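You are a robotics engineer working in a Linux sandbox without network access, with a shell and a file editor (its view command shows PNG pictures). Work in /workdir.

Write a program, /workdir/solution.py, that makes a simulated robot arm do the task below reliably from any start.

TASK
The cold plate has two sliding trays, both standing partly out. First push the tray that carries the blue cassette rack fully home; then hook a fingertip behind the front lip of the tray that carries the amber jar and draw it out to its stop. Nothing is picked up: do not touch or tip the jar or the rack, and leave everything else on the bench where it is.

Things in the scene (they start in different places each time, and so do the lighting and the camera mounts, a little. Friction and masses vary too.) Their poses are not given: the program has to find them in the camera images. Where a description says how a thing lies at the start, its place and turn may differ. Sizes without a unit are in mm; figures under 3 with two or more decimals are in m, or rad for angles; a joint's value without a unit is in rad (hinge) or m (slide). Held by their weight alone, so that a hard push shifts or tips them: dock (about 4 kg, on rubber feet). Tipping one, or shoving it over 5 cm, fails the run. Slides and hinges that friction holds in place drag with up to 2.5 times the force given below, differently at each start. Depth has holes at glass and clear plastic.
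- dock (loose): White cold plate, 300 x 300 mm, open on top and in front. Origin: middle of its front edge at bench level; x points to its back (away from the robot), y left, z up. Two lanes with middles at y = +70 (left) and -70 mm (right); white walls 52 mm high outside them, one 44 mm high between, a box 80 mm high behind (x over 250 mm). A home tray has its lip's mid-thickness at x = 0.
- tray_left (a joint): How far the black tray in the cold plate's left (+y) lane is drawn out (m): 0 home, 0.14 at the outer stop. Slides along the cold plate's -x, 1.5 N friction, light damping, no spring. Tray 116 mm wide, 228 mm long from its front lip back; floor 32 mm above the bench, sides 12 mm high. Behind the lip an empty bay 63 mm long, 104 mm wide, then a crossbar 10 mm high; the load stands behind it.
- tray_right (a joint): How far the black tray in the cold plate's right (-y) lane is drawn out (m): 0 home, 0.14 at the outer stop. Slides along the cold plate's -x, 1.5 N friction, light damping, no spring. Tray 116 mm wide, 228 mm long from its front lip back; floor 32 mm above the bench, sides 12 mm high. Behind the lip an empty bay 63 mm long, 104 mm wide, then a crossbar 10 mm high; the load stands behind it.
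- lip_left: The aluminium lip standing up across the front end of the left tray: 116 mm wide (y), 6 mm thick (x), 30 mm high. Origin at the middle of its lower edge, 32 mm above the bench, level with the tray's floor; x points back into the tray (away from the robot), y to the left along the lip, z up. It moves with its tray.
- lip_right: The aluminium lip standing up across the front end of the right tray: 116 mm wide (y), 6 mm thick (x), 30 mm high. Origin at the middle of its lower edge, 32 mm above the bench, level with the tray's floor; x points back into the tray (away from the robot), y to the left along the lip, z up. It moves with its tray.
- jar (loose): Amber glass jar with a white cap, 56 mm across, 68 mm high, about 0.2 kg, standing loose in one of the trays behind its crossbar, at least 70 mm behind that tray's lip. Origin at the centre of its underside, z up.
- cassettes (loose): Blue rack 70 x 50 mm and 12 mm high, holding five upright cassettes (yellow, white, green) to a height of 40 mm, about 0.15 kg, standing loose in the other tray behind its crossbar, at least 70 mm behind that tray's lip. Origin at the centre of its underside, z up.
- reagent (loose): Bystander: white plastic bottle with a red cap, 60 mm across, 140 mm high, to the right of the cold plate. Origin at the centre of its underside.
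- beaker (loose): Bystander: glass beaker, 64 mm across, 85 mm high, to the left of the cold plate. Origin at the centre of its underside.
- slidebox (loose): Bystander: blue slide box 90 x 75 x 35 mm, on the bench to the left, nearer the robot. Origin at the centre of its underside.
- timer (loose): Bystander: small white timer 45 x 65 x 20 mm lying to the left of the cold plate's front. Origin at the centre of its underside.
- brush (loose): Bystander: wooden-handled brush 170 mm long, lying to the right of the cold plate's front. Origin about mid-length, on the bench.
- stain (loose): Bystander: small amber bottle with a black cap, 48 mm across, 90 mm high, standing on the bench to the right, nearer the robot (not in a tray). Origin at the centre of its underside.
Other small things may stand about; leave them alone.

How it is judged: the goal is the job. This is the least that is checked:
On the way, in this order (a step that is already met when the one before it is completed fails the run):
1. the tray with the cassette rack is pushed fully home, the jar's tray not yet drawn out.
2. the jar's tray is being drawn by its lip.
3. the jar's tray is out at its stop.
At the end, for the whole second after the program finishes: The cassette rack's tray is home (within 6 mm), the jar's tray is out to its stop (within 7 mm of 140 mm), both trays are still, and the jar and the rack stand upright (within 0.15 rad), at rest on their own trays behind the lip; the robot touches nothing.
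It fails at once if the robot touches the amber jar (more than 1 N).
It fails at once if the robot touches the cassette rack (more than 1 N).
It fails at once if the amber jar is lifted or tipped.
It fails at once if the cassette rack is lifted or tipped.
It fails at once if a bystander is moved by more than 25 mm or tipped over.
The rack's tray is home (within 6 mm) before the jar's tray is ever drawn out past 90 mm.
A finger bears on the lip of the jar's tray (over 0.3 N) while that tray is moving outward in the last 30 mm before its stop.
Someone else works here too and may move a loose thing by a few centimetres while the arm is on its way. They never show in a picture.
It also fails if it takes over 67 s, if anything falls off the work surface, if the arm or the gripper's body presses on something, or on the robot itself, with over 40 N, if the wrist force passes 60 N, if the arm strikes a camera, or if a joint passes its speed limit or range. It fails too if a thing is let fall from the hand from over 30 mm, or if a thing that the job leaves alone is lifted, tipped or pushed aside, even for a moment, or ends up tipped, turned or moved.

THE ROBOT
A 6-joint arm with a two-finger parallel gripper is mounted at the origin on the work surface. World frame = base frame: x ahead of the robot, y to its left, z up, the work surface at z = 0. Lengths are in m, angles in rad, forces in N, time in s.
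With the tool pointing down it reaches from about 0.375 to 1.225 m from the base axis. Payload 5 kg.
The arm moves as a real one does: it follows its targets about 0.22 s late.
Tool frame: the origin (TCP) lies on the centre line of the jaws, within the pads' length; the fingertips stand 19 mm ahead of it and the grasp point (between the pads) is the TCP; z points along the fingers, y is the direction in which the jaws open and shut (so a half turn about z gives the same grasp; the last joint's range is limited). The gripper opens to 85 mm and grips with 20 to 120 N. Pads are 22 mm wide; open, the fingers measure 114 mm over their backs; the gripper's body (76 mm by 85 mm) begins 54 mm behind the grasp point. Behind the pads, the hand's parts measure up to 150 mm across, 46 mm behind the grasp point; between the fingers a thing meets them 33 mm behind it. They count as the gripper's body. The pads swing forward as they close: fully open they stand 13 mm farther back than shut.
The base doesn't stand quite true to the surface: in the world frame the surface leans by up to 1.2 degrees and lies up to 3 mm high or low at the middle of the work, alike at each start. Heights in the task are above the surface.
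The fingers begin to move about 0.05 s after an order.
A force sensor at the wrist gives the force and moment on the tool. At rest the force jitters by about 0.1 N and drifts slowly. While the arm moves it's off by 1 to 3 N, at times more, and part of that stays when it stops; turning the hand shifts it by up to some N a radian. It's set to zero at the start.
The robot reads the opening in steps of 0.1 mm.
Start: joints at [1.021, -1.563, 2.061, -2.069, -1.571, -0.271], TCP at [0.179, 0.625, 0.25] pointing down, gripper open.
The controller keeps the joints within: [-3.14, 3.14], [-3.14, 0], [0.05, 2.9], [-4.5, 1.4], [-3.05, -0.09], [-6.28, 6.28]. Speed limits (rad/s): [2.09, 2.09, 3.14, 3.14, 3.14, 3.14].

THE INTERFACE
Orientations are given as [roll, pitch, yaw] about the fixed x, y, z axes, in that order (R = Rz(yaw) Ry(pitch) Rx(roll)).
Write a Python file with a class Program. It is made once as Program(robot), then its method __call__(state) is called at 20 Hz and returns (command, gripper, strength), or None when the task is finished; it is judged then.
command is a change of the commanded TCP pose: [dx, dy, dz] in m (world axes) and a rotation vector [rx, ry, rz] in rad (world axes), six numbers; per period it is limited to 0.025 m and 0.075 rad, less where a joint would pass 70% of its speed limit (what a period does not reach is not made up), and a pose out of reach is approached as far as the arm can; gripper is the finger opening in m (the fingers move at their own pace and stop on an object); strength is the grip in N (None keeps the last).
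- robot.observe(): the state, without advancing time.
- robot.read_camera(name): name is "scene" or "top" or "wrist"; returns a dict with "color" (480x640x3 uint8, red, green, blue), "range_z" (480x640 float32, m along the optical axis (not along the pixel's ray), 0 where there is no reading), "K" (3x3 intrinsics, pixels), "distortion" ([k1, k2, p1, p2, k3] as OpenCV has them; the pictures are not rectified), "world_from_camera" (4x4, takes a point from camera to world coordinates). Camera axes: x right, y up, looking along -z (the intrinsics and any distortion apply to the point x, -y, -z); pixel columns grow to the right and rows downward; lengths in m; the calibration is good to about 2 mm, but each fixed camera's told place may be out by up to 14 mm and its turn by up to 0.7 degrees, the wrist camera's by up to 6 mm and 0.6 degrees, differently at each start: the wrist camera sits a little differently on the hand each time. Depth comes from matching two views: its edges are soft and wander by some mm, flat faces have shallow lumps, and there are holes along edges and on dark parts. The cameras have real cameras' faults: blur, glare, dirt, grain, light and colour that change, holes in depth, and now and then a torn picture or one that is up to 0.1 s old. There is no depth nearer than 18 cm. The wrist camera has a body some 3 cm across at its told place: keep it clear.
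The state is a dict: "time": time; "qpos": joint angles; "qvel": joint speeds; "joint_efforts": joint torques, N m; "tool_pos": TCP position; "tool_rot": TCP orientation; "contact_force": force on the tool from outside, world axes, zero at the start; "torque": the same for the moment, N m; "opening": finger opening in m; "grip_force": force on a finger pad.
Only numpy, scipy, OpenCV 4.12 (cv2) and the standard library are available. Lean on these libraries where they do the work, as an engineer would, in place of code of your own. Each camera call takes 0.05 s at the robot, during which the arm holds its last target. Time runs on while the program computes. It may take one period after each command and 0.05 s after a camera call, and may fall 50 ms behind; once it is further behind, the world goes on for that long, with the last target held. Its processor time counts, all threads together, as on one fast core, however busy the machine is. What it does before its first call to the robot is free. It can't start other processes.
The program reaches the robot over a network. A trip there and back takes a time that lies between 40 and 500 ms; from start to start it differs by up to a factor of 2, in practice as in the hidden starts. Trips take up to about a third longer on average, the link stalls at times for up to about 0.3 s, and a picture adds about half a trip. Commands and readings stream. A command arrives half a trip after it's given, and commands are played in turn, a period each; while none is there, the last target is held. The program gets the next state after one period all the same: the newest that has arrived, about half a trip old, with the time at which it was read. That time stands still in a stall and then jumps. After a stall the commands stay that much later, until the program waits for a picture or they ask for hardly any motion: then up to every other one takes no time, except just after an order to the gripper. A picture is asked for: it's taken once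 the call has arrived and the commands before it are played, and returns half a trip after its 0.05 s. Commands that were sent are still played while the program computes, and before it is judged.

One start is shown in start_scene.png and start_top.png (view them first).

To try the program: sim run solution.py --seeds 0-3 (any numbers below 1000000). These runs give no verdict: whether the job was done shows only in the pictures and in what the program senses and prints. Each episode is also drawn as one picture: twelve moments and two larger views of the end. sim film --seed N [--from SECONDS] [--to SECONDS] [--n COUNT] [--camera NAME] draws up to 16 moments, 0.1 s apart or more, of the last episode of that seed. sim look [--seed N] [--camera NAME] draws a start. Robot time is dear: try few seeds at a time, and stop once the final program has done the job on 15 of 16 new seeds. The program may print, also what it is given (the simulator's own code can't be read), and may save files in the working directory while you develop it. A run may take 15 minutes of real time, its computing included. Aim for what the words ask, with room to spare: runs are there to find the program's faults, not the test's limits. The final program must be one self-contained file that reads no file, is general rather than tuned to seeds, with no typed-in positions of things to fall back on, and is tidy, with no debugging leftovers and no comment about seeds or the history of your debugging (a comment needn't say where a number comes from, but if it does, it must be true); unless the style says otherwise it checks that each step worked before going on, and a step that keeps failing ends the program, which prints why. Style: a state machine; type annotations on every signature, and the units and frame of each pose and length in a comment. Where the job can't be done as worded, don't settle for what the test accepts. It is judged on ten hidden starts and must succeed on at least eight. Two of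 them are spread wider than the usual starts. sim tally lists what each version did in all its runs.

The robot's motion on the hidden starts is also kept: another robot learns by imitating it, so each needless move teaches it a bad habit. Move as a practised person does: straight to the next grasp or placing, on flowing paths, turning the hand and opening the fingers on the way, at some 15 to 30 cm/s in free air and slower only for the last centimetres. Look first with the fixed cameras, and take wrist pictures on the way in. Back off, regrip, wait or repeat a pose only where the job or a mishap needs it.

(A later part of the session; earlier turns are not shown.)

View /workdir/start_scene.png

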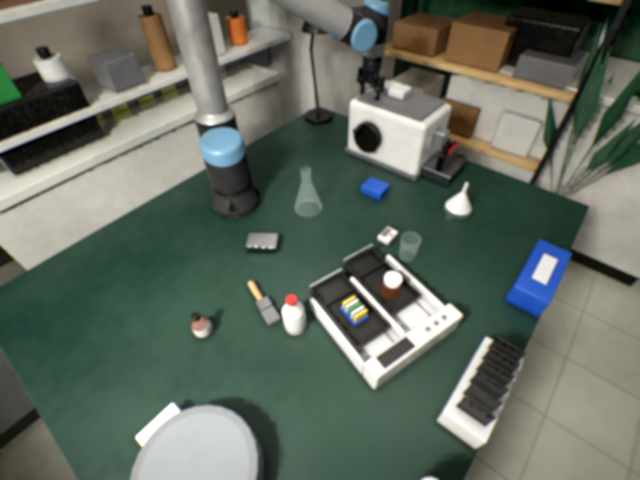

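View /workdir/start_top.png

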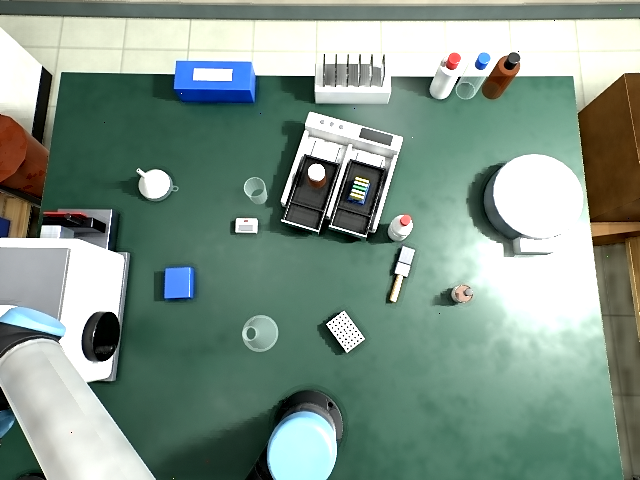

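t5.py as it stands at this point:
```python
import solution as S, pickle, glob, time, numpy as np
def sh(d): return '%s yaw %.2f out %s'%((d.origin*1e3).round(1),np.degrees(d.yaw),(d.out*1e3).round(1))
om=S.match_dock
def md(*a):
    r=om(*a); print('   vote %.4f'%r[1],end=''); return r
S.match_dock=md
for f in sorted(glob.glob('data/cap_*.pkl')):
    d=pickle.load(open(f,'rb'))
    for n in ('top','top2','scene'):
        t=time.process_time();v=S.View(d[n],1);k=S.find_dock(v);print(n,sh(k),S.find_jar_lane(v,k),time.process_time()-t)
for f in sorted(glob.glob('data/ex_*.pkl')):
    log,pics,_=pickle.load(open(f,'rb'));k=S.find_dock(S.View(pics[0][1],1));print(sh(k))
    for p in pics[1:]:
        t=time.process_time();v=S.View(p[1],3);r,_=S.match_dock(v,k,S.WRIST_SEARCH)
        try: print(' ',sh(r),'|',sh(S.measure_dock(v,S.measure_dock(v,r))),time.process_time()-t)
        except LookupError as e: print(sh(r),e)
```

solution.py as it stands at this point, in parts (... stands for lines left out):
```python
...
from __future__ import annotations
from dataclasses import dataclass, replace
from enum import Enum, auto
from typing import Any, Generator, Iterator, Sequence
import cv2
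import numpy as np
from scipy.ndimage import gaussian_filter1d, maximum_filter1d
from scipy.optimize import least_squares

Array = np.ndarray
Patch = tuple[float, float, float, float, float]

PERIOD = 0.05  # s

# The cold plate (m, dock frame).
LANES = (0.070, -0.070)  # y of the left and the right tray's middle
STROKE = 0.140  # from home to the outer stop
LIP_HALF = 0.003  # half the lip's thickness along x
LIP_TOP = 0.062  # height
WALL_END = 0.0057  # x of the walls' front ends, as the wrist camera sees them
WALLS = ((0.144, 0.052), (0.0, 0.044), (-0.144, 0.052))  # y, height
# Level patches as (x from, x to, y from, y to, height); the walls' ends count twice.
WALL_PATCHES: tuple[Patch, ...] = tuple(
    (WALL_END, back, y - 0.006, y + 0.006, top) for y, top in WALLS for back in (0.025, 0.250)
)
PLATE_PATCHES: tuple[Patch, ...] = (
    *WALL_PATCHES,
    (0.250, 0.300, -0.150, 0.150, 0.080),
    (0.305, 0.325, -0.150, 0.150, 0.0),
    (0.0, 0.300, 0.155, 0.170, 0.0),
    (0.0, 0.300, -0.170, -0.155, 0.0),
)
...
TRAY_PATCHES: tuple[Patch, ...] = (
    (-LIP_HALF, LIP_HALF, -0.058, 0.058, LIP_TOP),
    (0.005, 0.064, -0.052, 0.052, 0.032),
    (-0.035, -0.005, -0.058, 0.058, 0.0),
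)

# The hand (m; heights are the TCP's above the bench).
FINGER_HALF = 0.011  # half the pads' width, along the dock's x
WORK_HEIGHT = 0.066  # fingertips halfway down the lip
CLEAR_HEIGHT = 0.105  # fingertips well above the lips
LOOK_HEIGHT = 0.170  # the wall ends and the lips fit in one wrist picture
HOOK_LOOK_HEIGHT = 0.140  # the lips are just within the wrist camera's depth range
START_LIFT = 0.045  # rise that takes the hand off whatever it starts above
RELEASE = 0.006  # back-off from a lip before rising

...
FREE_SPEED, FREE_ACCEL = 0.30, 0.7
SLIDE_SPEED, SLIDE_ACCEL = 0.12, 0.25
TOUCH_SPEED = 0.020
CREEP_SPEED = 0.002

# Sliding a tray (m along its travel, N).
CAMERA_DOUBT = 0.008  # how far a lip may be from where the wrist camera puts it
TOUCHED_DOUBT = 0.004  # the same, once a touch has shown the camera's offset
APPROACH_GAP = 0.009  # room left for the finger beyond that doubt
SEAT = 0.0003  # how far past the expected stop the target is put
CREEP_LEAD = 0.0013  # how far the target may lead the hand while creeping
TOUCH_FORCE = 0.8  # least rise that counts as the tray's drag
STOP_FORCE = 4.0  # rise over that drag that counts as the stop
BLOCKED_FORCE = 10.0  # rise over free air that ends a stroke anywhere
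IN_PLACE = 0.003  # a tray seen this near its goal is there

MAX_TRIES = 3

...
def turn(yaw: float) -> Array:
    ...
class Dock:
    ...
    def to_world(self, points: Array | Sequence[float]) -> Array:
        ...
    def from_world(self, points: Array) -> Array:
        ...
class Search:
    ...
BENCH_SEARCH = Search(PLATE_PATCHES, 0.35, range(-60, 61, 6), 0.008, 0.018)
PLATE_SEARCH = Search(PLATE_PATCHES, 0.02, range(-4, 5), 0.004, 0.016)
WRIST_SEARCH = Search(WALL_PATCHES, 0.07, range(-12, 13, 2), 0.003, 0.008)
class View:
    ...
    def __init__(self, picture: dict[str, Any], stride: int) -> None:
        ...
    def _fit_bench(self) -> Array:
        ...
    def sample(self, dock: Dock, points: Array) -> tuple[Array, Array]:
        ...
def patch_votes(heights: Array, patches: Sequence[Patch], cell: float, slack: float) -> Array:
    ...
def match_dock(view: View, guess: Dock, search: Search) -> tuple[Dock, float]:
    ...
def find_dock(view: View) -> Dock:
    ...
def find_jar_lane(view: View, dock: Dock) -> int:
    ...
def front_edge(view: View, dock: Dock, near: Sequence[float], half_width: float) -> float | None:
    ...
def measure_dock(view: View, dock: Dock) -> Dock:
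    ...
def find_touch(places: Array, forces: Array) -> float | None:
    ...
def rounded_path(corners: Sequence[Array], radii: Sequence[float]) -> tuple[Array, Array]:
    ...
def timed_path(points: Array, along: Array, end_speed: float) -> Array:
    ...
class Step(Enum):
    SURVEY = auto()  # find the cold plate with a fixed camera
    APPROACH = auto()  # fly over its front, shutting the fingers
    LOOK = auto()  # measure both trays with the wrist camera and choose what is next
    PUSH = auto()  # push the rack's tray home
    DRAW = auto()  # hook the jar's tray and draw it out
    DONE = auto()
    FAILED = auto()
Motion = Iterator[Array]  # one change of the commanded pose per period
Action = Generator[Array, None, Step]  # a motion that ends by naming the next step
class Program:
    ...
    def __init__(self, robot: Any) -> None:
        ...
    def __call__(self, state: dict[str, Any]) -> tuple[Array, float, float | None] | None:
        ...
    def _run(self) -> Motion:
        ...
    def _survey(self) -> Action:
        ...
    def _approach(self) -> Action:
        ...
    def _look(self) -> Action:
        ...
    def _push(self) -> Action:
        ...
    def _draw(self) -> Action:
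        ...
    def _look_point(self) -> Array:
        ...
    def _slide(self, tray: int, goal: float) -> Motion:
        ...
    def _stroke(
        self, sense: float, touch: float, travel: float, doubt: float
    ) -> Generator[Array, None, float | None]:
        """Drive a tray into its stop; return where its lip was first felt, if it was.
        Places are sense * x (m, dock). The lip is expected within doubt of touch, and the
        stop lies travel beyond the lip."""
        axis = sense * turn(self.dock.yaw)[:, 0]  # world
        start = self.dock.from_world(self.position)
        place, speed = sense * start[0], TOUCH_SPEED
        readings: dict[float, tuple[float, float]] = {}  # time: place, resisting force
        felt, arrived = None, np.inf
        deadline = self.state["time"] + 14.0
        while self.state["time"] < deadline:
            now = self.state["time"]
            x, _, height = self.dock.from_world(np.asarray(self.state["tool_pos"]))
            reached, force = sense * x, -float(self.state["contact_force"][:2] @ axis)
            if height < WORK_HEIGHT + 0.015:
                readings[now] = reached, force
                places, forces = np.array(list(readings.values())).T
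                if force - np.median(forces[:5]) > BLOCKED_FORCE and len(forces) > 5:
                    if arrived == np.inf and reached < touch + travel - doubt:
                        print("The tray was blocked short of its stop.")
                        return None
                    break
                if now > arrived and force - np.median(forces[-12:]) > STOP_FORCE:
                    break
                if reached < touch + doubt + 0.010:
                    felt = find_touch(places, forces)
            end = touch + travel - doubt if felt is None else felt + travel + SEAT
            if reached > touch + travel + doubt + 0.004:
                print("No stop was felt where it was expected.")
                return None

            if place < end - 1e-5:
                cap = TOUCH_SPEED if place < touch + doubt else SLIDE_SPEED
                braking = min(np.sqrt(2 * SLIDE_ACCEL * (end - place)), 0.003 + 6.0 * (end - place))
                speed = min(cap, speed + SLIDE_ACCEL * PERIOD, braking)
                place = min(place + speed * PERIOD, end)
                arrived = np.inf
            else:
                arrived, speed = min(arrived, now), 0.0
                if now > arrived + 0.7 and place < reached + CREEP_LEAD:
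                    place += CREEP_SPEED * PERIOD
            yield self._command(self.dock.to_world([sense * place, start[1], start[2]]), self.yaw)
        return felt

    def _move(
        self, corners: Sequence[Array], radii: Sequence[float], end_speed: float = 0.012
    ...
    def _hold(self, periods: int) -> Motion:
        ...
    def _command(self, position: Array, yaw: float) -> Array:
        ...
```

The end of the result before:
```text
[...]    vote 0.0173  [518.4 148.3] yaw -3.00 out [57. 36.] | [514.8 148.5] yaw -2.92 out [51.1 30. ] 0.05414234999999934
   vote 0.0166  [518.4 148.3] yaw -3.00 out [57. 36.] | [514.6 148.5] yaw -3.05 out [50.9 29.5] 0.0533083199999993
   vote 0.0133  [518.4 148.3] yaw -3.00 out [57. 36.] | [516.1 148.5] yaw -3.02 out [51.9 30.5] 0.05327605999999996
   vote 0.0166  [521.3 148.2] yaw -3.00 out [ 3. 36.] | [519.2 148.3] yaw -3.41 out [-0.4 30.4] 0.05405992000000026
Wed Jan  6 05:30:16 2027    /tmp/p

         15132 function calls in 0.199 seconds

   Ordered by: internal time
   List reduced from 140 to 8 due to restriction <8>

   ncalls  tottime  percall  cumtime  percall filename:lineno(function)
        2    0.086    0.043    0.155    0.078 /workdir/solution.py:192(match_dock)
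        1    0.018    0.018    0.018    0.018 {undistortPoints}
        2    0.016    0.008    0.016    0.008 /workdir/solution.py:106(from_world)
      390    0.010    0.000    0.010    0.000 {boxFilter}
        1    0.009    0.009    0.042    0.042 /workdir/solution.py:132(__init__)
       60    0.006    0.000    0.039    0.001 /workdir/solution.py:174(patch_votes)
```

```bash
cd /workdir; cat > tail.txt <<'E'

import pickle as _pk, time as _tm
_Base = Program
class _Rob:
    def __init__(s, r, p): s.r=r; s.p=p
    def read_camera(s, n):
        im=s.r.read_camera(n); s.p.pics.append((n,im,len(s.p.log))); return im
class Program(_Base):
    def __init__(s, r):
        s.log=[]; s.pics=[]; s.strokes=[]; s.docks=[]; super().__init__(_Rob(r,s))
    def _stroke(s, *a):
        i=len(s.log); d=s.dock
        felt = yield from super()._stroke(*a)
        s.strokes.append((i,len(s.log),d,a,felt)); return felt
    def _approach(s):
        s.docks.append(s.dock); return (yield from super()._approach())
    def _look(s):
        r = yield from super()._look()
        s.docks.append(s.dock); return r
    def __call__(s, st):
        c=super().__call__(st); s.log.append((st,s.position.copy()))
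        if c is None:
            f='data/run_%d.pkl'%(_tm.time()*1000); D=lambda d:(d.origin,d.yaw,d.bench,d.out)
            _pk.dump((s.log,s.pics,[(i,j,D(d),a,t) for i,j,d,a,t in s.strokes],[D(d) for d in s.docks]),open(f,'wb')); print(f)
        return c
E
cat > an.py <<'E'
import solution as S, pickle, glob, sys, numpy as np
def sh(d): return '%s yaw %.2f out %s'%((d.origin*1e3).round(1),np.degrees(d.yaw),(d.out*1e3).round(1))
n=int(sys.argv[1]);V=len(sys.argv)>2
for f in sorted(glob.glob('data/run_*.pkl'))[-n:]:
    log,pics,strokes,docks=pickle.load(open(f,'rb'));print(f,'T',round(log[-1][0]['time'],1))
    for d in docks: print('   ',sh(S.Dock(*d)))
    for i,j,d,(sense,touch,travel,doubt),felt in strokes:
        d=S.Dock(*d);ax=sense*S.turn(d.yaw)[:,0];L=log[i:j+22]
        s=np.array([sense*d.from_world(a['tool_pos'])[0] for a,p in L]);c=np.array([sense*d.from_world(p)[0] for a,p in L])
        F=np.array([-a['contact_force'][:2]@ax for a,p in L]);F-=np.median(F[:6]);Z=np.array([a['contact_force'][2] for a,p in L]);t=np.array([a['time'] for a,p in L])
        drag=np.median(F[j-i-14:j-i-2]);k=np.argmax(F>drag+3)
        ref=(felt if felt is not None else touch)+travel
        print('  >> sense %+d felt-exp %s drag %.1f peak %.1f z %.1f stop-pred %.2f maxpos %.2f cmd %.2f dur %.1f'%(sense,None if felt is None else round((felt-touch)*1e3,1),drag,F.max(),Z[F.argmax()],(s[k]-ref)*1e3,(s.max()-ref)*1e3,(c.max()-ref)*1e3,(j-i)*.05))
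        if V:
            for r in zip(t,(c-touch)*1e3,(s-touch)*1e3,F,Z): print('      %.2f %.2f %.2f %.1f %.1f'%r)
E
cat > go.sh <<'E'
cat solution.py tail.txt > dbg.py; sim run dbg.py --seeds $1
E
sed -i 's/^PERIOD = 0.05  # s/cv2.setNumThreads(1)\n\nPERIOD = 0.05  # s/' solution.py
bash go.sh 0-2; python3 an.py 3; python3 an.py 1 v
```

```text
seed 0: ran (17.2 s, 0.19 s of it while the program computed)
  peaks (forces smoothed over 0.04 s; joint_speed as a share of its limit): {'wrist_N': 23.65, 'joint_speed': 0.31}
  printed:
    Seen out: rack's tray 62.0 mm, jar's tray 28.9 mm.
    Seen out: rack's tray -0.2 mm, jar's tray 29.2 mm.
    Seen out: rack's tray -0.5 mm, jar's tray 139.0 mm.
    Done: the rack's tray is home and the jar's tray is out at its stop.
    data/run_1799213455812.pkl
seed 1: ran (16.21 s, 0.21 s of it while the program computed)
  peaks (forces smoothed over 0.04 s; joint_speed as a share of its limit): {'wrist_N': 22.12, 'joint_speed': 0.28}
  printed:
    Seen out: rack's tray 51.9 mm, jar's tray 30.6 mm.
    Seen out: rack's tray -0.2 mm, jar's tray 30.7 mm.
    Seen out: rack's tray -0.7 mm, jar's tray 138.6 mm.
    Done: the rack's tray is home and the jar's tray is out at its stop.
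    data/run_1799213455216.pkl
seed 2: ran (17.92 s, 0.22 s of it while the program computed)
  peaks (forces smoothed over 0.04 s; joint_speed as a share of its limit): {'wrist_N': 28.61, 'joint_speed': 0.34}
  printed:
    Seen out: rack's tray 45.1 mm, jar's tray 32.5 mm.
    Seen out: rack's tray -0.6 mm, jar's tray 32.9 mm.
    Seen out: rack's tray -1.1 mm, jar's tray 138.4 mm.
    Done: the rack's tray is home and the jar's tray is out at its stop.
    data/run_1799213456337.pkl
seed 0 drawn, picture: /workdir/pics/film_9_0.png
seed 1 drawn, picture: /workdir/pics/film_9_1.png
seed 2 drawn, picture: /workdir/pics/film_9_2.png
3 run
data/run_1799213455216.pkl T 14.4
    [510.6 163.3] yaw -3.00 out [56. 32.]
    [515.8 148.5] yaw -2.94 out [51.9 30.6]
    [516.1 146. ] yaw -2.99 out [-0.2 30.7]
    [515.7 149.5] yaw -3.08 out [ -0.7 138.6]
  >> sense +1 felt-exp 2.5 drag 3.8 peak 16.4 z 15.6 stop-pred 0.45 maxpos 0.62 cmd 5.31 dur 3.3
  >> sense -1 felt-exp 0.6 drag 3.0 peak 10.7 z -6.8 stop-pred -0.45 maxpos -0.38 cmd 0.30 dur 2.5
data/run_1799213455812.pkl T 15.4
    [594.4  -5.8] yaw 8.00 out [68. 36.]
    [574.9  -5. ] yaw 8.18 out [62.  28.9]
    [575.5  -7.5] yaw 8.25 out [-0.2 29.2]
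    [574.8  -4.1] yaw 8.10 out [ -0.5 139. ]
  >> sense +1 felt-exp 2.6 drag 2.8 peak 17.2 z 16.3 stop-pred 0.78 maxpos 1.00 cmd 6.74 dur 3.6
  >> sense -1 felt-exp -0.4 drag 3.3 peak 10.6 z -7.6 stop-pred -0.33 maxpos -0.23 cmd 0.30 dur 2.5
data/run_1799213456337.pkl T 15.9
    [528.4 -47.5] yaw -7.00 out [48. 36.]
    [509.8 -50.7] yaw -7.10 out [45.1 32.5]
    [510.8 -50.3] yaw -6.95 out [-0.6 32.9]
    [510.1 -49.8] yaw -7.07 out [ -1.1 138.4]
  >> sense +1 felt-exp 2.9 drag 2.7 peak 19.9 z 20.4 stop-pred 1.17 maxpos 1.43 cmd 3.14 dur 3.9
  >> sense -1 felt-exp -0.2 drag 2.5 peak 14.2 z -7.3 stop-pred -0.99 maxpos -0.62 cmd 0.30 dur 2.5
data/run_1799213456337.pkl T 15.9
    [528.4 -47.5] yaw -7.00 out [48. 36.]
    [509.8 -50.7] yaw -7.10 out [45.1 32.5]
    [510.8 -50.3] yaw -6.95 out [-0.6 32.9]
    [510.1 -49.8] yaw -7.07 out [ -1.1 138.4]
  >> sense +1 felt-exp 2.9 drag 2.7 peak 19.9 z 20.4 stop-pred 1.17 maxpos 1.43 cmd 3.14 dur 3.9
      5.42 -10.00 -5.07 0.2 0.1
      5.47 -9.00 -8.16 -0.2 -0.5
      5.52 -8.00 -11.05 1.3 0.1
      5.58 -7.00 -13.39 0.5 -0.2
      5.62 -6.00 -14.65 -0.4 -0.3
      5.67 -5.00 -15.20 -1.2 -1.2
      5.72 -4.00 -15.08 -1.4 0.1
      5.75 -3.00 -14.85 -1.4 -0.5
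      5.83 -2.00 -13.65 -1.1 -0.4
      5.88 -1.00 -12.62 -1.4 0.0
      5.92 0.00 -11.78 -0.9 0.0
      5.97 1.00 -10.55 -0.8 -0.2
      6.03 2.00 -9.50 -0.9 0.4
      6.06 3.00 -8.83 -0.6 0.7
      6.10 4.00 -7.97 -0.8 -0.1
      6.15 5.00 -6.96 -0.8 -0.0
      6.22 6.00 -5.45 -0.9 0.1
      6.28 7.00 -4.45 -1.1 -0.1
      6.30 8.00 -3.93 -1.6 -0.2
      6.38 9.63 -2.42 -0.9 -0.2
      6.41 11.88 -1.78 -0.9 -0.3
      6.47 14.75 -0.44 -1.1 0.3
      6.51 18.25 0.21 -0.9 0.2
      6.57 22.38 1.39 -1.3 -0.3
      6.62 26.66 2.41 -0.8 -0.4
      6.67 31.57 3.47 3.9 2.7
      6.72 36.00 4.40 2.7 3.5
      6.77 39.84 5.23 2.3 3.5
      6.83 42.53 6.53 2.6 4.2
      6.88 44.41 7.87 3.0 5.1
      6.92 45.73 9.27 3.5 5.0
      6.97 46.65 11.81 4.0 3.6
      7.03 47.30 14.49 3.5 3.3
      7.07 47.75 17.10 4.0 3.5
      7.12 48.07 21.35 2.7 3.6
      7.17 48.29 25.34 2.9 2.9
      7.22 48.30 28.75 3.4 2.8
      7.28 48.30 33.24 2.9 4.0
      7.31 48.30 35.57 3.0 3.0
      7.38 48.30 39.45 3.3 2.8
      7.42 48.30 41.37 2.5 2.4
      7.47 48.30 43.50 2.6 2.9
      7.53 48.30 44.84 2.2 3.4
      7.57 48.30 45.71 2.6 3.3
      7.62 48.30 46.49 2.4 2.9
      7.67 48.30 47.04 2.5 2.9
      7.70 48.30 47.31 2.7 2.6
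      7.75 48.30 47.57 2.9 2.4
      7.83 48.30 47.80 2.9 2.7
      7.88 48.30 47.92 2.8 2.7
      7.92 48.30 47.94 2.9 2.8
      7.96 48.30 47.98 2.6 2.7
      8.01 48.40 48.01 2.7 2.7
      8.07 48.50 48.01 2.8 2.7
      8.12 48.60 48.02 2.5 2.8
      8.18 48.70 48.03 2.7 2.6
      8.21 48.80 48.02 2.7 2.5
      8.25 48.90 48.05 2.8 2.7
      8.31 49.00 48.02 2.7 2.6
      8.38 49.10 48.04 2.9 2.6
      8.43 49.20 48.04 2.6 2.9
      8.46 49.30 48.05 2.7 2.6
      8.52 49.40 48.07 2.7 2.7
      8.57 49.50 48.14 2.6 2.6
      8.62 49.50 48.19 2.8 2.5
      8.67 49.60 48.28 2.7 2.7
      8.72 49.70 48.39 2.6 2.6
      8.78 49.80 48.48 2.7 2.8
      8.82 49.90 48.58 2.6 2.7
      8.87 50.00 48.66 2.7 2.9
      8.92 50.10 48.76 2.8 2.6
      8.97 50.20 48.88 2.5 2.8
      9.03 50.30 48.98 2.9 2.6
      9.07 50.40 49.04 2.6 2.7
      9.12 50.50 49.13 2.7 3.0
      9.18 50.50 49.17 4.7 4.6
      9.22 50.50 49.17 6.0 5.8
      9.27 49.59 49.23 7.6 7.8
      9.31 47.24 49.25 8.8 9.1
      9.37 45.20 49.28 11.0 10.9
      9.42 44.51 49.30 12.9 12.8
      9.47 44.50 49.34 14.4 14.8
      9.52 44.50 49.36 16.1 16.4
      9.57 44.50 49.43 17.9 18.1
      9.62 44.56 49.43 19.0 19.3
      9.67 44.72 49.42 19.9 20.4
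      9.72 44.96 49.36 16.2 17.1
      9.76 45.29 49.25 8.4 8.8
      9.82 45.72 48.56 -1.7 -0.6
      9.87 46.27 47.71 -0.9 -0.7
      9.91 46.95 46.76 -1.1 -0.6
      9.97 47.74 45.71 -1.3 -0.1
      10.03 48.55 45.22 -0.4 -0.1
      10.07 49.25 44.96 -1.0 0.1
      10.12 49.84 44.93 -1.4 -0.3
      10.17 50.31 45.01 -1.5 0.6
      10.22 50.67 45.18 -1.0 0.6
      10.27 50.94 45.41 -1.5 0.9
      10.32 51.14 45.78 -2.0 -0.5
  >> sense -1 felt-exp -0.2 drag 2.5 peak 14.2 z -7.3 stop-pred -0.99 maxpos -0.62 cmd 0.30 dur 2.5
      12.15 -6.00 -11.58 0.1 -0.1
      12.21 -5.00 -12.26 1.0 0.5
      12.26 -4.00 -12.62 0.6 -0.3
      12.30 -3.00 -12.81 -0.1 0.1
      12.36 -2.00 -12.82 -0.7 -0.4
      12.41 -1.00 -12.58 -0.6 0.2
      12.45 -0.00 -12.06 -0.0 -0.3
      12.50 1.00 -11.20 -0.1 -0.6
      12.55 2.00 -10.11 -0.2 -0.7
      12.61 3.00 -8.83 -0.6 -0.4
      12.65 4.00 -7.93 -0.6 0.3
      12.71 5.00 -6.70 -0.4 0.5
      12.76 6.62 -5.66 -0.2 0.4
      12.81 8.87 -4.67 -0.6 0.5
      12.86 11.75 -3.66 -0.6 0.2
      12.91 15.25 -2.64 -0.6 -0.2
      12.96 19.37 -1.67 0.1 0.0
      13.01 24.12 -0.62 -0.4 -0.2
      13.06 29.50 0.24 2.2 -1.7
      13.11 35.50 1.23 2.5 -1.6
      13.16 41.50 2.19 2.3 -1.6
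      13.20 47.50 3.10 2.4 -1.9
      13.26 53.50 4.64 2.3 -1.7
      13.29 59.50 5.68 2.6 -1.9
      13.36 65.50 8.41 2.9 -2.7
      13.41 71.50 11.16 2.5 -3.2
      13.45 77.50 13.78 2.6 -3.4
      13.50 83.50 17.48 3.6 -3.9
      13.56 88.95 22.56 3.3 -3.8
      13.60 93.72 26.64 2.5 -4.1
      13.63 97.83 30.09 3.2 -3.6
      13.71 100.80 38.37 2.6 -4.2
      13.76 102.88 44.12 3.1 -4.8
      13.81 104.33 49.95 3.2 -3.7
      13.86 105.35 55.82 3.5 -5.4
      13.90 106.06 60.76 3.5 -2.9
      13.96 106.56 67.68 3.0 -2.9
      14.00 106.91 72.62 2.4 -3.5
      14.06 107.15 79.27 2.8 -2.5
      14.11 107.22 84.55 4.1 -2.2
      14.14 107.22 87.82 3.0 -1.6
      14.21 107.22 93.41 1.3 -1.1
      14.24 107.22 95.72 1.4 -0.8
      14.31 107.22 99.32 2.5 -0.3
      14.34 107.22 100.77 2.1 0.1
      14.41 107.22 102.99 2.0 1.3
      14.45 107.22 103.99 1.7 1.5
      14.51 107.22 105.05 1.6 1.2
      14.54 107.22 105.47 1.1 1.3
      14.61 106.30 105.93 9.3 -3.2
      14.65 103.90 105.99 12.6 -6.4
      14.71 101.88 106.06 13.5 -7.3
      14.76 101.22 106.18 13.8 -7.3
      14.81 101.22 106.23 14.0 -7.5
      14.86 101.22 106.27 13.9 -7.3
      14.91 101.21 106.29 14.1 -7.2
      14.95 100.60 106.30 14.2 -7.3
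      15.01 98.71 106.30 14.0 -7.2
      15.06 95.50 106.22 10.2 -4.9
      15.10 90.95 106.04 1.2 0.1
      15.15 84.94 105.55 -0.9 -0.2
      15.20 78.47 104.54 -0.3 -0.8
      15.25 72.87 103.51 -1.5 -1.1
      15.31 68.17 102.65 -0.9 -0.0
      15.35 64.36 102.23 -1.2 -0.2
      15.39 61.44 101.83 -1.5 -0.6
      15.45 59.27 101.08 -0.8 0.1
      15.50 57.66 99.85 -1.9 -0.5
      15.55 56.47 97.89 -1.5 -0.3
      15.61 55.57 94.37 -1.6 1.3
      15.66 54.93 90.34 -0.2 0.3
```

View /workdir/pics/film_9_0.png

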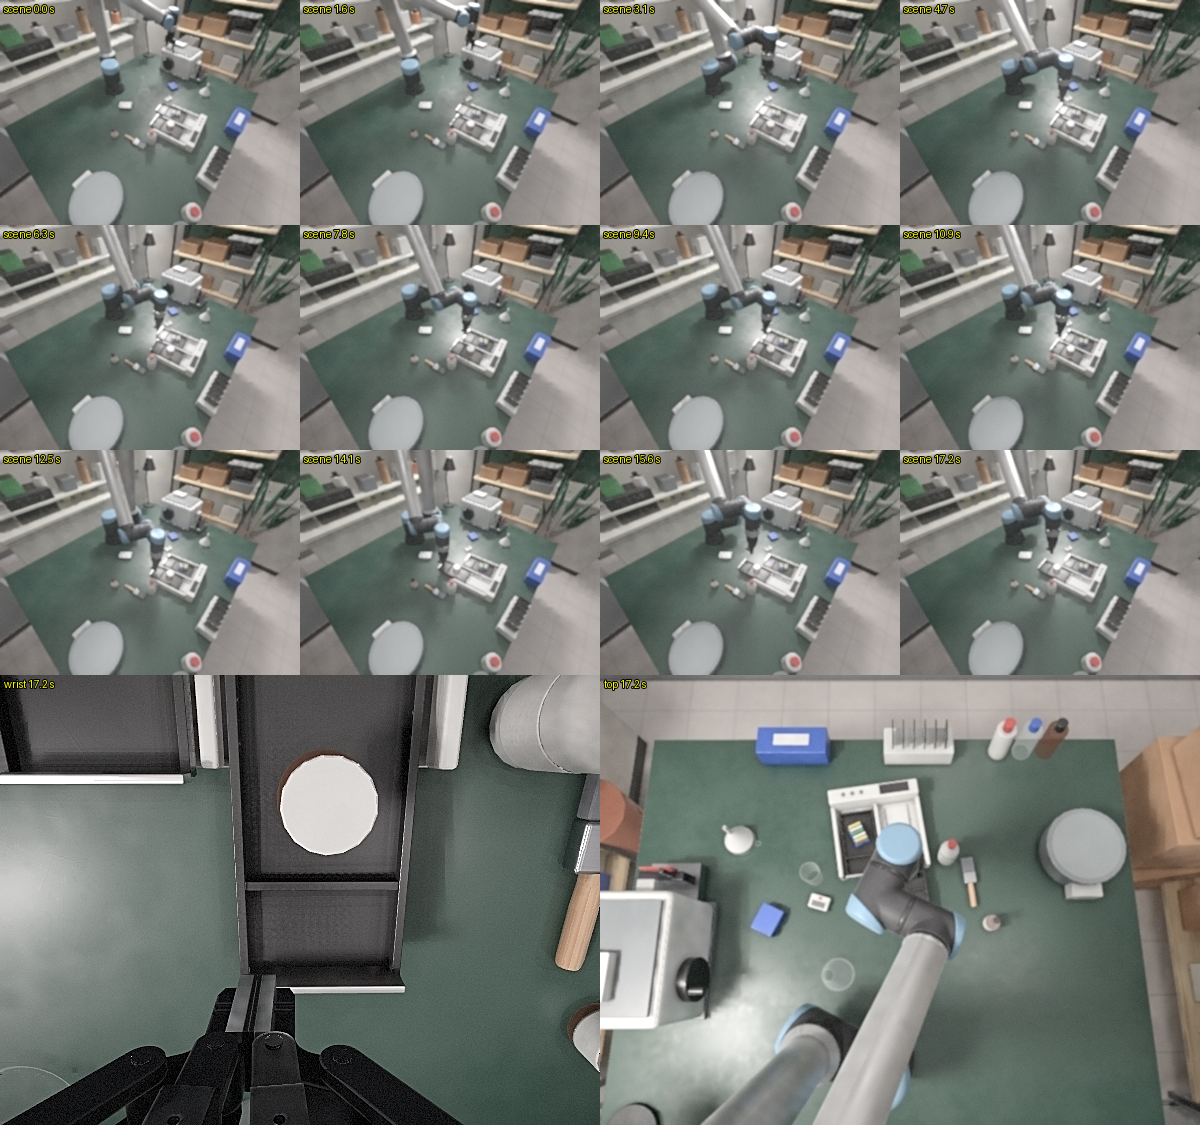

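```bash
cd /workdir; python3 - <<'E'
s=open('solution.py').read()
s=s.replace("WALL_END = 0.0057  # x of the walls' front ends, as the wrist camera sees them","WALL_END = 0.005  # x of the walls' front ends")
s=s.replace('''            yield self._command(self.dock.to_world([sense * place, start[1], start[2]]), self.yaw)
''','''            # The arm dips when it pushes. Rising into the home stop keeps the pads' friction
            # from pressing the plate down, so that a misjudged stop gives way at a low force.
            if sense > 0:
                rise = max(rise, RISE_SLOPE * min(place - end + RISE_LENGTH, 4 * RISE_LENGTH))
            target = self.dock.to_world([sense * place, start[1], start[2] + rise])
            yield self._command(target, self.yaw)
''').replace("felt, arrived = None, np.inf","felt, arrived, rise = None, np.inf, 0.0")
s=s.replace("TOUCH_FORCE =","RISE_LENGTH, RISE_SLOPE = 0.005, 0.3  # the hand's climb over the end of the push\nTOUCH_FORCE =",1)
open('solution.py','w').write(s)
s=open('an.py').read()
s=s.replace("        if V:","        h=np.array([d.from_world(a['tool_pos'])[2] for a,p in L]);kk=np.argmax(h<.083);print('       gap at lip top %.1f  drag0 %.1f'%((touch-s[kk])*1e3,0))\n        if V:")
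open('an.py','w').write(s)
E
(cat solution.py tail.txt; echo "SEAT=0.003") > over.py; sim run over.py --seeds 2 | head -8; python3 an.py 1 v | awk 'NR<90'
```

```text
seed 2: ran (16.19 s, 0.22 s of it while the program computed)
  peaks (forces smoothed over 0.04 s; joint_speed as a share of its limit): {'wrist_N': 29.43, 'joint_speed': 0.34}
  printed:
    Seen out: rack's tray 45.8 mm, jar's tray 33.2 mm.
    Seen out: rack's tray 0.1 mm, jar's tray 33.6 mm.
    Seen out: rack's tray -0.5 mm, jar's tray 139.2 mm.
    Done: the rack's tray is home and the jar's tray is out at its stop.
    data/run_1799213523594.pkl
data/run_1799213523594.pkl T 14.2
    [528.4 -47.5] yaw -7.00 out [48. 36.]
    [510.5 -50.8] yaw -7.08 out [45.8 33.2]
    [511.5 -50.4] yaw -6.95 out [ 0.1 33.6]
    [509.4 -52.7] yaw -7.06 out [ -0.5 139.2]
  >> sense +1 felt-exp 2.9 drag 3.1 peak 25.1 z 13.8 stop-pred 0.71 maxpos 0.98 cmd 3.00 dur 2.2
       gap at lip top 15.2  drag0 0.0
      5.42 -10.00 -5.07 0.2 0.1
      5.47 -9.00 -8.16 -0.2 -0.5
      5.52 -8.00 -11.05 1.3 0.0
      5.58 -7.00 -13.40 0.5 -0.2
      5.62 -6.00 -14.65 -0.4 -0.3
      5.67 -5.00 -15.20 -1.2 -1.2
      5.72 -4.00 -15.08 -1.4 0.0
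      5.75 -3.00 -14.85 -1.4 -0.5
      5.83 -2.00 -13.65 -1.0 -0.3
      5.88 -1.00 -12.62 -1.3 0.0
      5.92 0.00 -11.78 -0.8 0.1
      5.97 1.00 -10.55 -0.8 -0.2
      6.03 2.00 -9.50 -0.9 0.4
      6.06 3.00 -8.83 -0.6 0.7
      6.10 4.00 -7.97 -0.8 -0.1
      6.15 5.00 -6.96 -0.8 -0.1
      6.22 6.00 -5.45 -0.9 0.1
      6.28 7.00 -4.45 -1.1 -0.1
      6.30 8.00 -3.93 -1.6 -0.2
      6.38 9.63 -2.42 -0.9 -0.2
      6.41 11.88 -1.78 -0.8 -0.3
      6.47 14.75 -0.44 -1.1 0.3
      6.51 18.25 0.21 -0.9 0.2
      6.57 22.38 1.39 -1.3 -0.3
      6.62 26.76 2.41 -0.8 -0.3
      6.67 31.77 3.47 3.9 2.8
      6.72 36.64 4.40 2.7 3.5
      6.77 40.98 5.23 2.3 3.5
      6.83 44.35 6.53 2.6 4.3
      6.88 46.71 7.87 3.0 5.1
      6.92 48.36 9.27 3.5 5.0
      6.97 49.52 11.81 4.0 3.6
      7.03 50.33 14.50 3.6 3.4
      7.07 50.89 17.12 4.1 3.5
      7.12 51.29 21.42 2.8 3.6
      7.17 51.57 25.52 3.1 3.1
      7.22 51.72 29.11 3.5 2.9
      7.28 51.72 33.98 3.1 4.1
      7.31 51.72 36.59 3.1 2.9
      7.38 51.72 40.99 3.3 1.0
      7.42 51.72 43.15 2.4 -1.3
      7.47 51.72 45.49 2.6 -3.0
      7.53 51.72 47.00 2.1 -3.4
      7.57 51.72 48.02 2.5 -3.7
      7.62 51.72 48.98 2.4 -3.7
      7.67 50.82 49.43 11.6 1.8
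      7.70 48.50 49.51 16.0 5.9
      7.75 46.49 49.56 20.0 9.2
      7.83 45.73 49.63 23.0 11.9
      7.88 45.72 49.68 24.0 12.8
      7.92 45.72 49.67 24.6 13.3
      7.96 45.72 49.69 24.6 13.6
      8.01 45.75 49.70 25.0 13.8
      8.07 45.87 49.68 25.1 13.8
      8.12 46.06 49.61 21.2 11.9
      8.18 46.32 49.42 10.8 3.0
      8.21 46.67 49.17 1.3 -3.0
      8.25 47.11 48.87 -1.2 -0.2
      8.31 47.66 47.93 -0.8 -1.0
      8.38 48.32 46.90 -0.5 -1.2
      8.43 48.99 46.42 -1.8 -0.9
      8.46 49.58 46.22 -2.5 -1.2
      8.52 50.07 46.09 -1.1 -0.0
      8.57 50.47 46.18 -1.8 -0.8
      8.62 50.78 46.30 -0.8 -1.4
      8.67 51.01 46.50 -1.6 -0.0
      8.72 51.17 46.76 -1.7 -0.8
  >> sense -1 felt-exp -1.0 drag 3.1 peak 15.3 z -6.7 stop-pred 0.61 maxpos 2.00 cmd 3.00 dur 2.4
       gap at lip top 12.5  drag0 0.0
      10.54 -6.00 -11.72 -0.3 -0.4
      10.59 -5.00 -12.25 -0.6 -0.2
      10.64 -4.00 -12.59 0.5 -1.8
      10.69 -3.00 -12.84 0.6 -0.3
      10.74 -2.00 -12.81 0.3 -0.6
      10.78 -1.00 -12.54 -0.3 -0.3
      10.84 -0.00 -11.78 -0.5 -0.7
      10.89 1.00 -10.84 -0.7 0.6
      10.93 2.00 -9.91 -0.6 -0.0
      10.98 3.00 -8.80 -0.2 -0.3
      11.04 4.00 -7.57 -0.3 0.2
      11.09 5.00 -6.52 -0.8 0.2
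      11.12 6.62 -6.04 -1.1 0.2
```

```bash
cd /workdir; sed -i 's/^WORK_HEIGHT = 0.066/WORK_HEIGHT = 0.064/; s/4 \* RISE_LENGTH/3 * RISE_LENGTH/' solution.py; bash go.sh 3-10 | grep -v drawn; python3 an.py 8
```

```text
seed 3: ran (17.66 s, 0.18 s of it while the program computed)
  peaks (forces smoothed over 0.04 s; joint_speed as a share of its limit): {'wrist_N': 14.93, 'joint_speed': 0.33}
  printed:
    Seen out: rack's tray 28.9 mm, jar's tray 42.1 mm.
    Seen out: rack's tray 0.4 mm, jar's tray 42.2 mm.
    Seen out: rack's tray -0.1 mm, jar's tray 139.4 mm.
    Done: the rack's tray is home and the jar's tray is out at its stop.
    data/run_1799213549308.pkl
seed 4: ran (17.7 s, 0.23 s of it while the program computed)
  peaks (forces smoothed over 0.04 s; joint_speed as a share of its limit): {'wrist_N': 16.15, 'joint_speed': 0.32}
  printed:
    Seen out: rack's tray 40.0 mm, jar's tray 49.3 mm.
    Seen out: rack's tray 0.7 mm, jar's tray 49.3 mm.
    Seen out: rack's tray -0.2 mm, jar's tray 139.8 mm.
    Done: the rack's tray is home and the jar's tray is out at its stop.
    data/run_1799213550690.pkl
seed 5: ran (19.84 s, 0.2 s of it while the program computed)
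  peaks (forces smoothed over 0.04 s; joint_speed as a share of its limit): {'wrist_N': 17.44, 'joint_speed': 0.28}
  printed:
    Seen out: rack's tray 39.8 mm, jar's tray 26.8 mm.
    Seen out: rack's tray 0.2 mm, jar's tray 27.7 mm.
    Seen out: rack's tray -0.3 mm, jar's tray 139.2 mm.
    Done: the rack's tray is home and the jar's tray is out at its stop.
    data/run_1799213551964.pkl
seed 6: ran (17.82 s, 0.2 s of it while the program computed)
  peaks (forces smoothed over 0.04 s; joint_speed as a share of its limit): {'wrist_N': 18.23, 'joint_speed': 0.3}
  printed:
    Seen out: rack's tray 34.4 mm, jar's tray 27.4 mm.
    Seen out: rack's tray 0.4 mm, jar's tray 28.1 mm.
    Seen out: rack's tray -0.3 mm, jar's tray 140.1 mm.
    Done: the rack's tray is home and the jar's tray is out at its stop.
    data/run_1799213550744.pkl
seed 7: ran (17.18 s, 0.17 s of it while the program computed)
  peaks (forces smoothed over 0.04 s; joint_speed as a share of its limit): {'wrist_N': 17.98, 'joint_speed': 0.27}
  printed:
    Seen out: rack's tray 37.2 mm, jar's tray 59.9 mm.
    Seen out: rack's tray 0.3 mm, jar's tray 59.9 mm.
    Seen out: rack's tray 0.3 mm, jar's tray 140.1 mm.
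    Done: the rack's tray is home and the jar's tray is out at its stop.
    data/run_1799213564240.pkl
seed 8: ran (19.01 s, 0.22 s of it while the program computed)
  peaks (forces smoothed over 0.04 s; joint_speed as a share of its limit): {'wrist_N': 16.59, 'joint_speed': 0.33}
  printed:
    Seen out: rack's tray 54.0 mm, jar's tray 62.4 mm.
    Seen out: rack's tray 0.1 mm, jar's tray 62.1 mm.
    Seen out: rack's tray -0.3 mm, jar's tray 139.2 mm.
    Done: the rack's tray is home and the jar's tray is out at its stop.
    data/run_1799213567666.pkl
seed 9: ran (18.23 s, 0.22 s of it while the program computed)
  peaks (forces smoothed over 0.04 s; joint_speed as a share of its limit): {'wrist_N': 15.43, 'joint_speed': 0.31}
  printed:
    Seen out: rack's tray 54.0 mm, jar's tray 61.9 mm.
    Seen out: rack's tray 0.3 mm, jar's tray 61.6 mm.
    Seen out: rack's tray -0.2 mm, jar's tray 139.6 mm.
    Done: the rack's tray is home and the jar's tray is out at its stop.
    data/run_1799213566738.pkl
seed 10: ran (20.46 s, 0.23 s of it while the program computed)
  peaks (forces smoothed over 0.04 s; joint_speed as a share of its limit): {'wrist_N': 17.0, 'joint_speed': 0.31}
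  printed:
    Seen out: rack's tray 45.9 mm, jar's tray 30.2 mm.
    The wrist camera: the lips and the wall ends do not all show.
    Seen out: rack's tray 0.3 mm, jar's tray 30.2 mm.
    Seen out: rack's tray 0.2 mm, jar's tray 139.6 mm.
    Done: the rack's tray is home and the jar's tray is out at its stop.
    data/run_1799213568843.pkl
8 run
data/run_1799213549308.pkl T 15.9
    [575.7 -92.1] yaw 3.00 out [32. 48.]
    [569.5 -82.9] yaw 2.88 out [28.9 42.1]
    [570.1 -85.4] yaw 2.94 out [ 0.4 42.2]
    [569.4 -84.9] yaw 2.92 out [-1.000e-01  1.394e+02]
  >> sense +1 felt-exp -1.4 drag 2.1 peak 12.9 z 3.2 stop-pred 0.37 maxpos 0.55 cmd 1.70 dur 3.2
       gap at lip top 15.8  drag0 0.0
  >> sense -1 felt-exp -0.3 drag 4.0 peak 13.0 z -7.6 stop-pred 0.09 maxpos 0.43 cmd 1.40 dur 3.2
       gap at lip top 12.9  drag0 0.0
data/run_1799213550690.pkl T 15.9
    [622.5 -33.1] yaw -16.00 out [52. 44.]
    [628.1 -31.1] yaw -16.93 out [49.3 40. ]
    [628.7 -30.7] yaw -16.71 out [49.3  0.7]
    [627.9 -30. ] yaw -16.84 out [139.8  -0.2]
  >> sense +1 felt-exp -0.4 drag 5.8 peak 14.5 z 6.0 stop-pred -0.19 maxpos -0.09 cmd 1.20 dur 3.1
       gap at lip top 15.8  drag0 0.0
  >> sense -1 felt-exp 0.7 drag 3.8 peak 12.4 z -11.1 stop-pred 0.10 maxpos 0.50 cmd 1.40 dur 3.2
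       gap at lip top 13.0  drag0 0.0
data/run_1799213550744.pkl T 16.1
    [587.8 101.9] yaw 16.00 out [28. 36.]
    [591.5 103.3] yaw 15.57 out [27.4 34.4]
    [591.9 104. ] yaw 15.61 out [28.1  0.4]
    [590.8 104.2] yaw 15.60 out [140.1  -0.3]
  >> sense +1 felt-exp 0.2 drag 1.5 peak 12.1 z 3.5 stop-pred 0.22 maxpos 0.40 cmd 10.06 dur 3.1
       gap at lip top 16.0  drag0 0.0
  >> sense -1 felt-exp 0.2 drag 3.4 peak 14.4 z -11.8 stop-pred 0.99 maxpos 1.28 cmd 2.30 dur 3.8
       gap at lip top 12.9  drag0 0.0
data/run_1799213551964.pkl T 17.9
    [591.1 163.6] yaw -9.00 out [28. 44.]
    [591.8 161. ] yaw -9.14 out [26.8 39.8]
    [592.  161.4] yaw -9.19 out [27.7  0.2]
    [591.3 162.1] yaw -9.17 out [139.2  -0.3]
  >> sense +1 felt-exp -5.1 drag 5.7 peak 12.4 z 2.7 stop-pred 1.03 maxpos 1.13 cmd 15.37 dur 4.3
       gap at lip top 15.5  drag0 0.0
  >> sense -1 felt-exp -0.2 drag 1.9 peak 13.9 z -9.7 stop-pred 1.10 maxpos 1.27 cmd 2.40 dur 4.2
       gap at lip top 13.3  drag0 0.0
data/run_1799213564240.pkl T 15.2
    [589.9 139.5] yaw -10.00 out [40. 64.]
    [587.9 143.5] yaw -11.06 out [37.2 59.9]
    [588.  143.9] yaw -11.05 out [ 0.3 59.9]
    [587.9 144.5] yaw -11.00 out [  0.3 140.1]
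  >> sense +1 felt-exp 0.5 drag 1.6 peak 10.8 z 3.2 stop-pred -0.04 maxpos 0.09 cmd 1.30 dur 3.2
       gap at lip top 15.8  drag0 0.0
  >> sense -1 felt-exp 0.4 drag 1.7 peak 12.7 z -13.3 stop-pred 0.28 maxpos 0.57 cmd 1.50 dur 3.1
       gap at lip top 13.0  drag0 0.0
data/run_1799213566738.pkl T 16.2
    [554.6  45.5] yaw 11.00 out [60. 68.]
    [534.8  39.1] yaw 10.91 out [54.  61.9]
    [535.1  36.6] yaw 10.76 out [ 0.3 61.6]
    [534.8  37.1] yaw 10.79 out [ -0.2 139.6]
  >> sense +1 felt-exp -1.3 drag 7.6 peak 14.9 z 4.8 stop-pred -0.34 maxpos -0.27 cmd 1.00 dur 3.2
       gap at lip top 14.4  drag0 0.0
  >> sense -1 felt-exp -0.3 drag 3.5 peak 15.3 z -5.4 stop-pred 0.43 maxpos 0.68 cmd 1.80 dur 3.4
       gap at lip top 13.0  drag0 0.0
data/run_1799213567666.pkl T 17.0
    [497.   40.2] yaw 6.00 out [56. 64.]
    [491.1  49.2] yaw 6.48 out [54.  62.4]
    [491.8  46.7] yaw 6.50 out [ 0.1 62.1]
    [491.4  47.2] yaw 6.43 out [ -0.3 139.2]
  >> sense +1 felt-exp 0.0 drag 3.0 peak 11.2 z 2.1 stop-pred 0.47 maxpos 0.60 cmd 1.80 dur 4.0
       gap at lip top 15.0  drag0 0.0
  >> sense -1 felt-exp -1.3 drag 3.2 peak 14.8 z -7.8 stop-pred 0.05 maxpos 0.48 cmd 1.40 dur 3.2
       gap at lip top 12.6  drag0 0.0
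data/run_1799213568843.pkl T 18.5
    [ 628.8 -101.4] yaw -15.00 out [48. 32.]
    [625.7 -96.9] yaw -14.30 out [45.9 30.2]
    [624.6 -99.2] yaw -14.30 out [21. 30.]
    [625.9 -96. ] yaw -14.30 out [ 0.3 30.2]
    [625.8 -95.4] yaw -14.41 out [  0.2 139.6]
  >> sense +1 felt-exp 3.3 drag 2.6 peak 11.1 z 1.8 stop-pred 0.01 maxpos 0.12 cmd 4.58 dur 3.4
       gap at lip top 15.3  drag0 0.0
  >> sense -1 felt-exp 0.1 drag 7.4 peak 13.6 z -10.8 stop-pred -0.14 maxpos 0.34 cmd 1.20 dur 3.3
       gap at lip top 11.9  drag0 0.0
```

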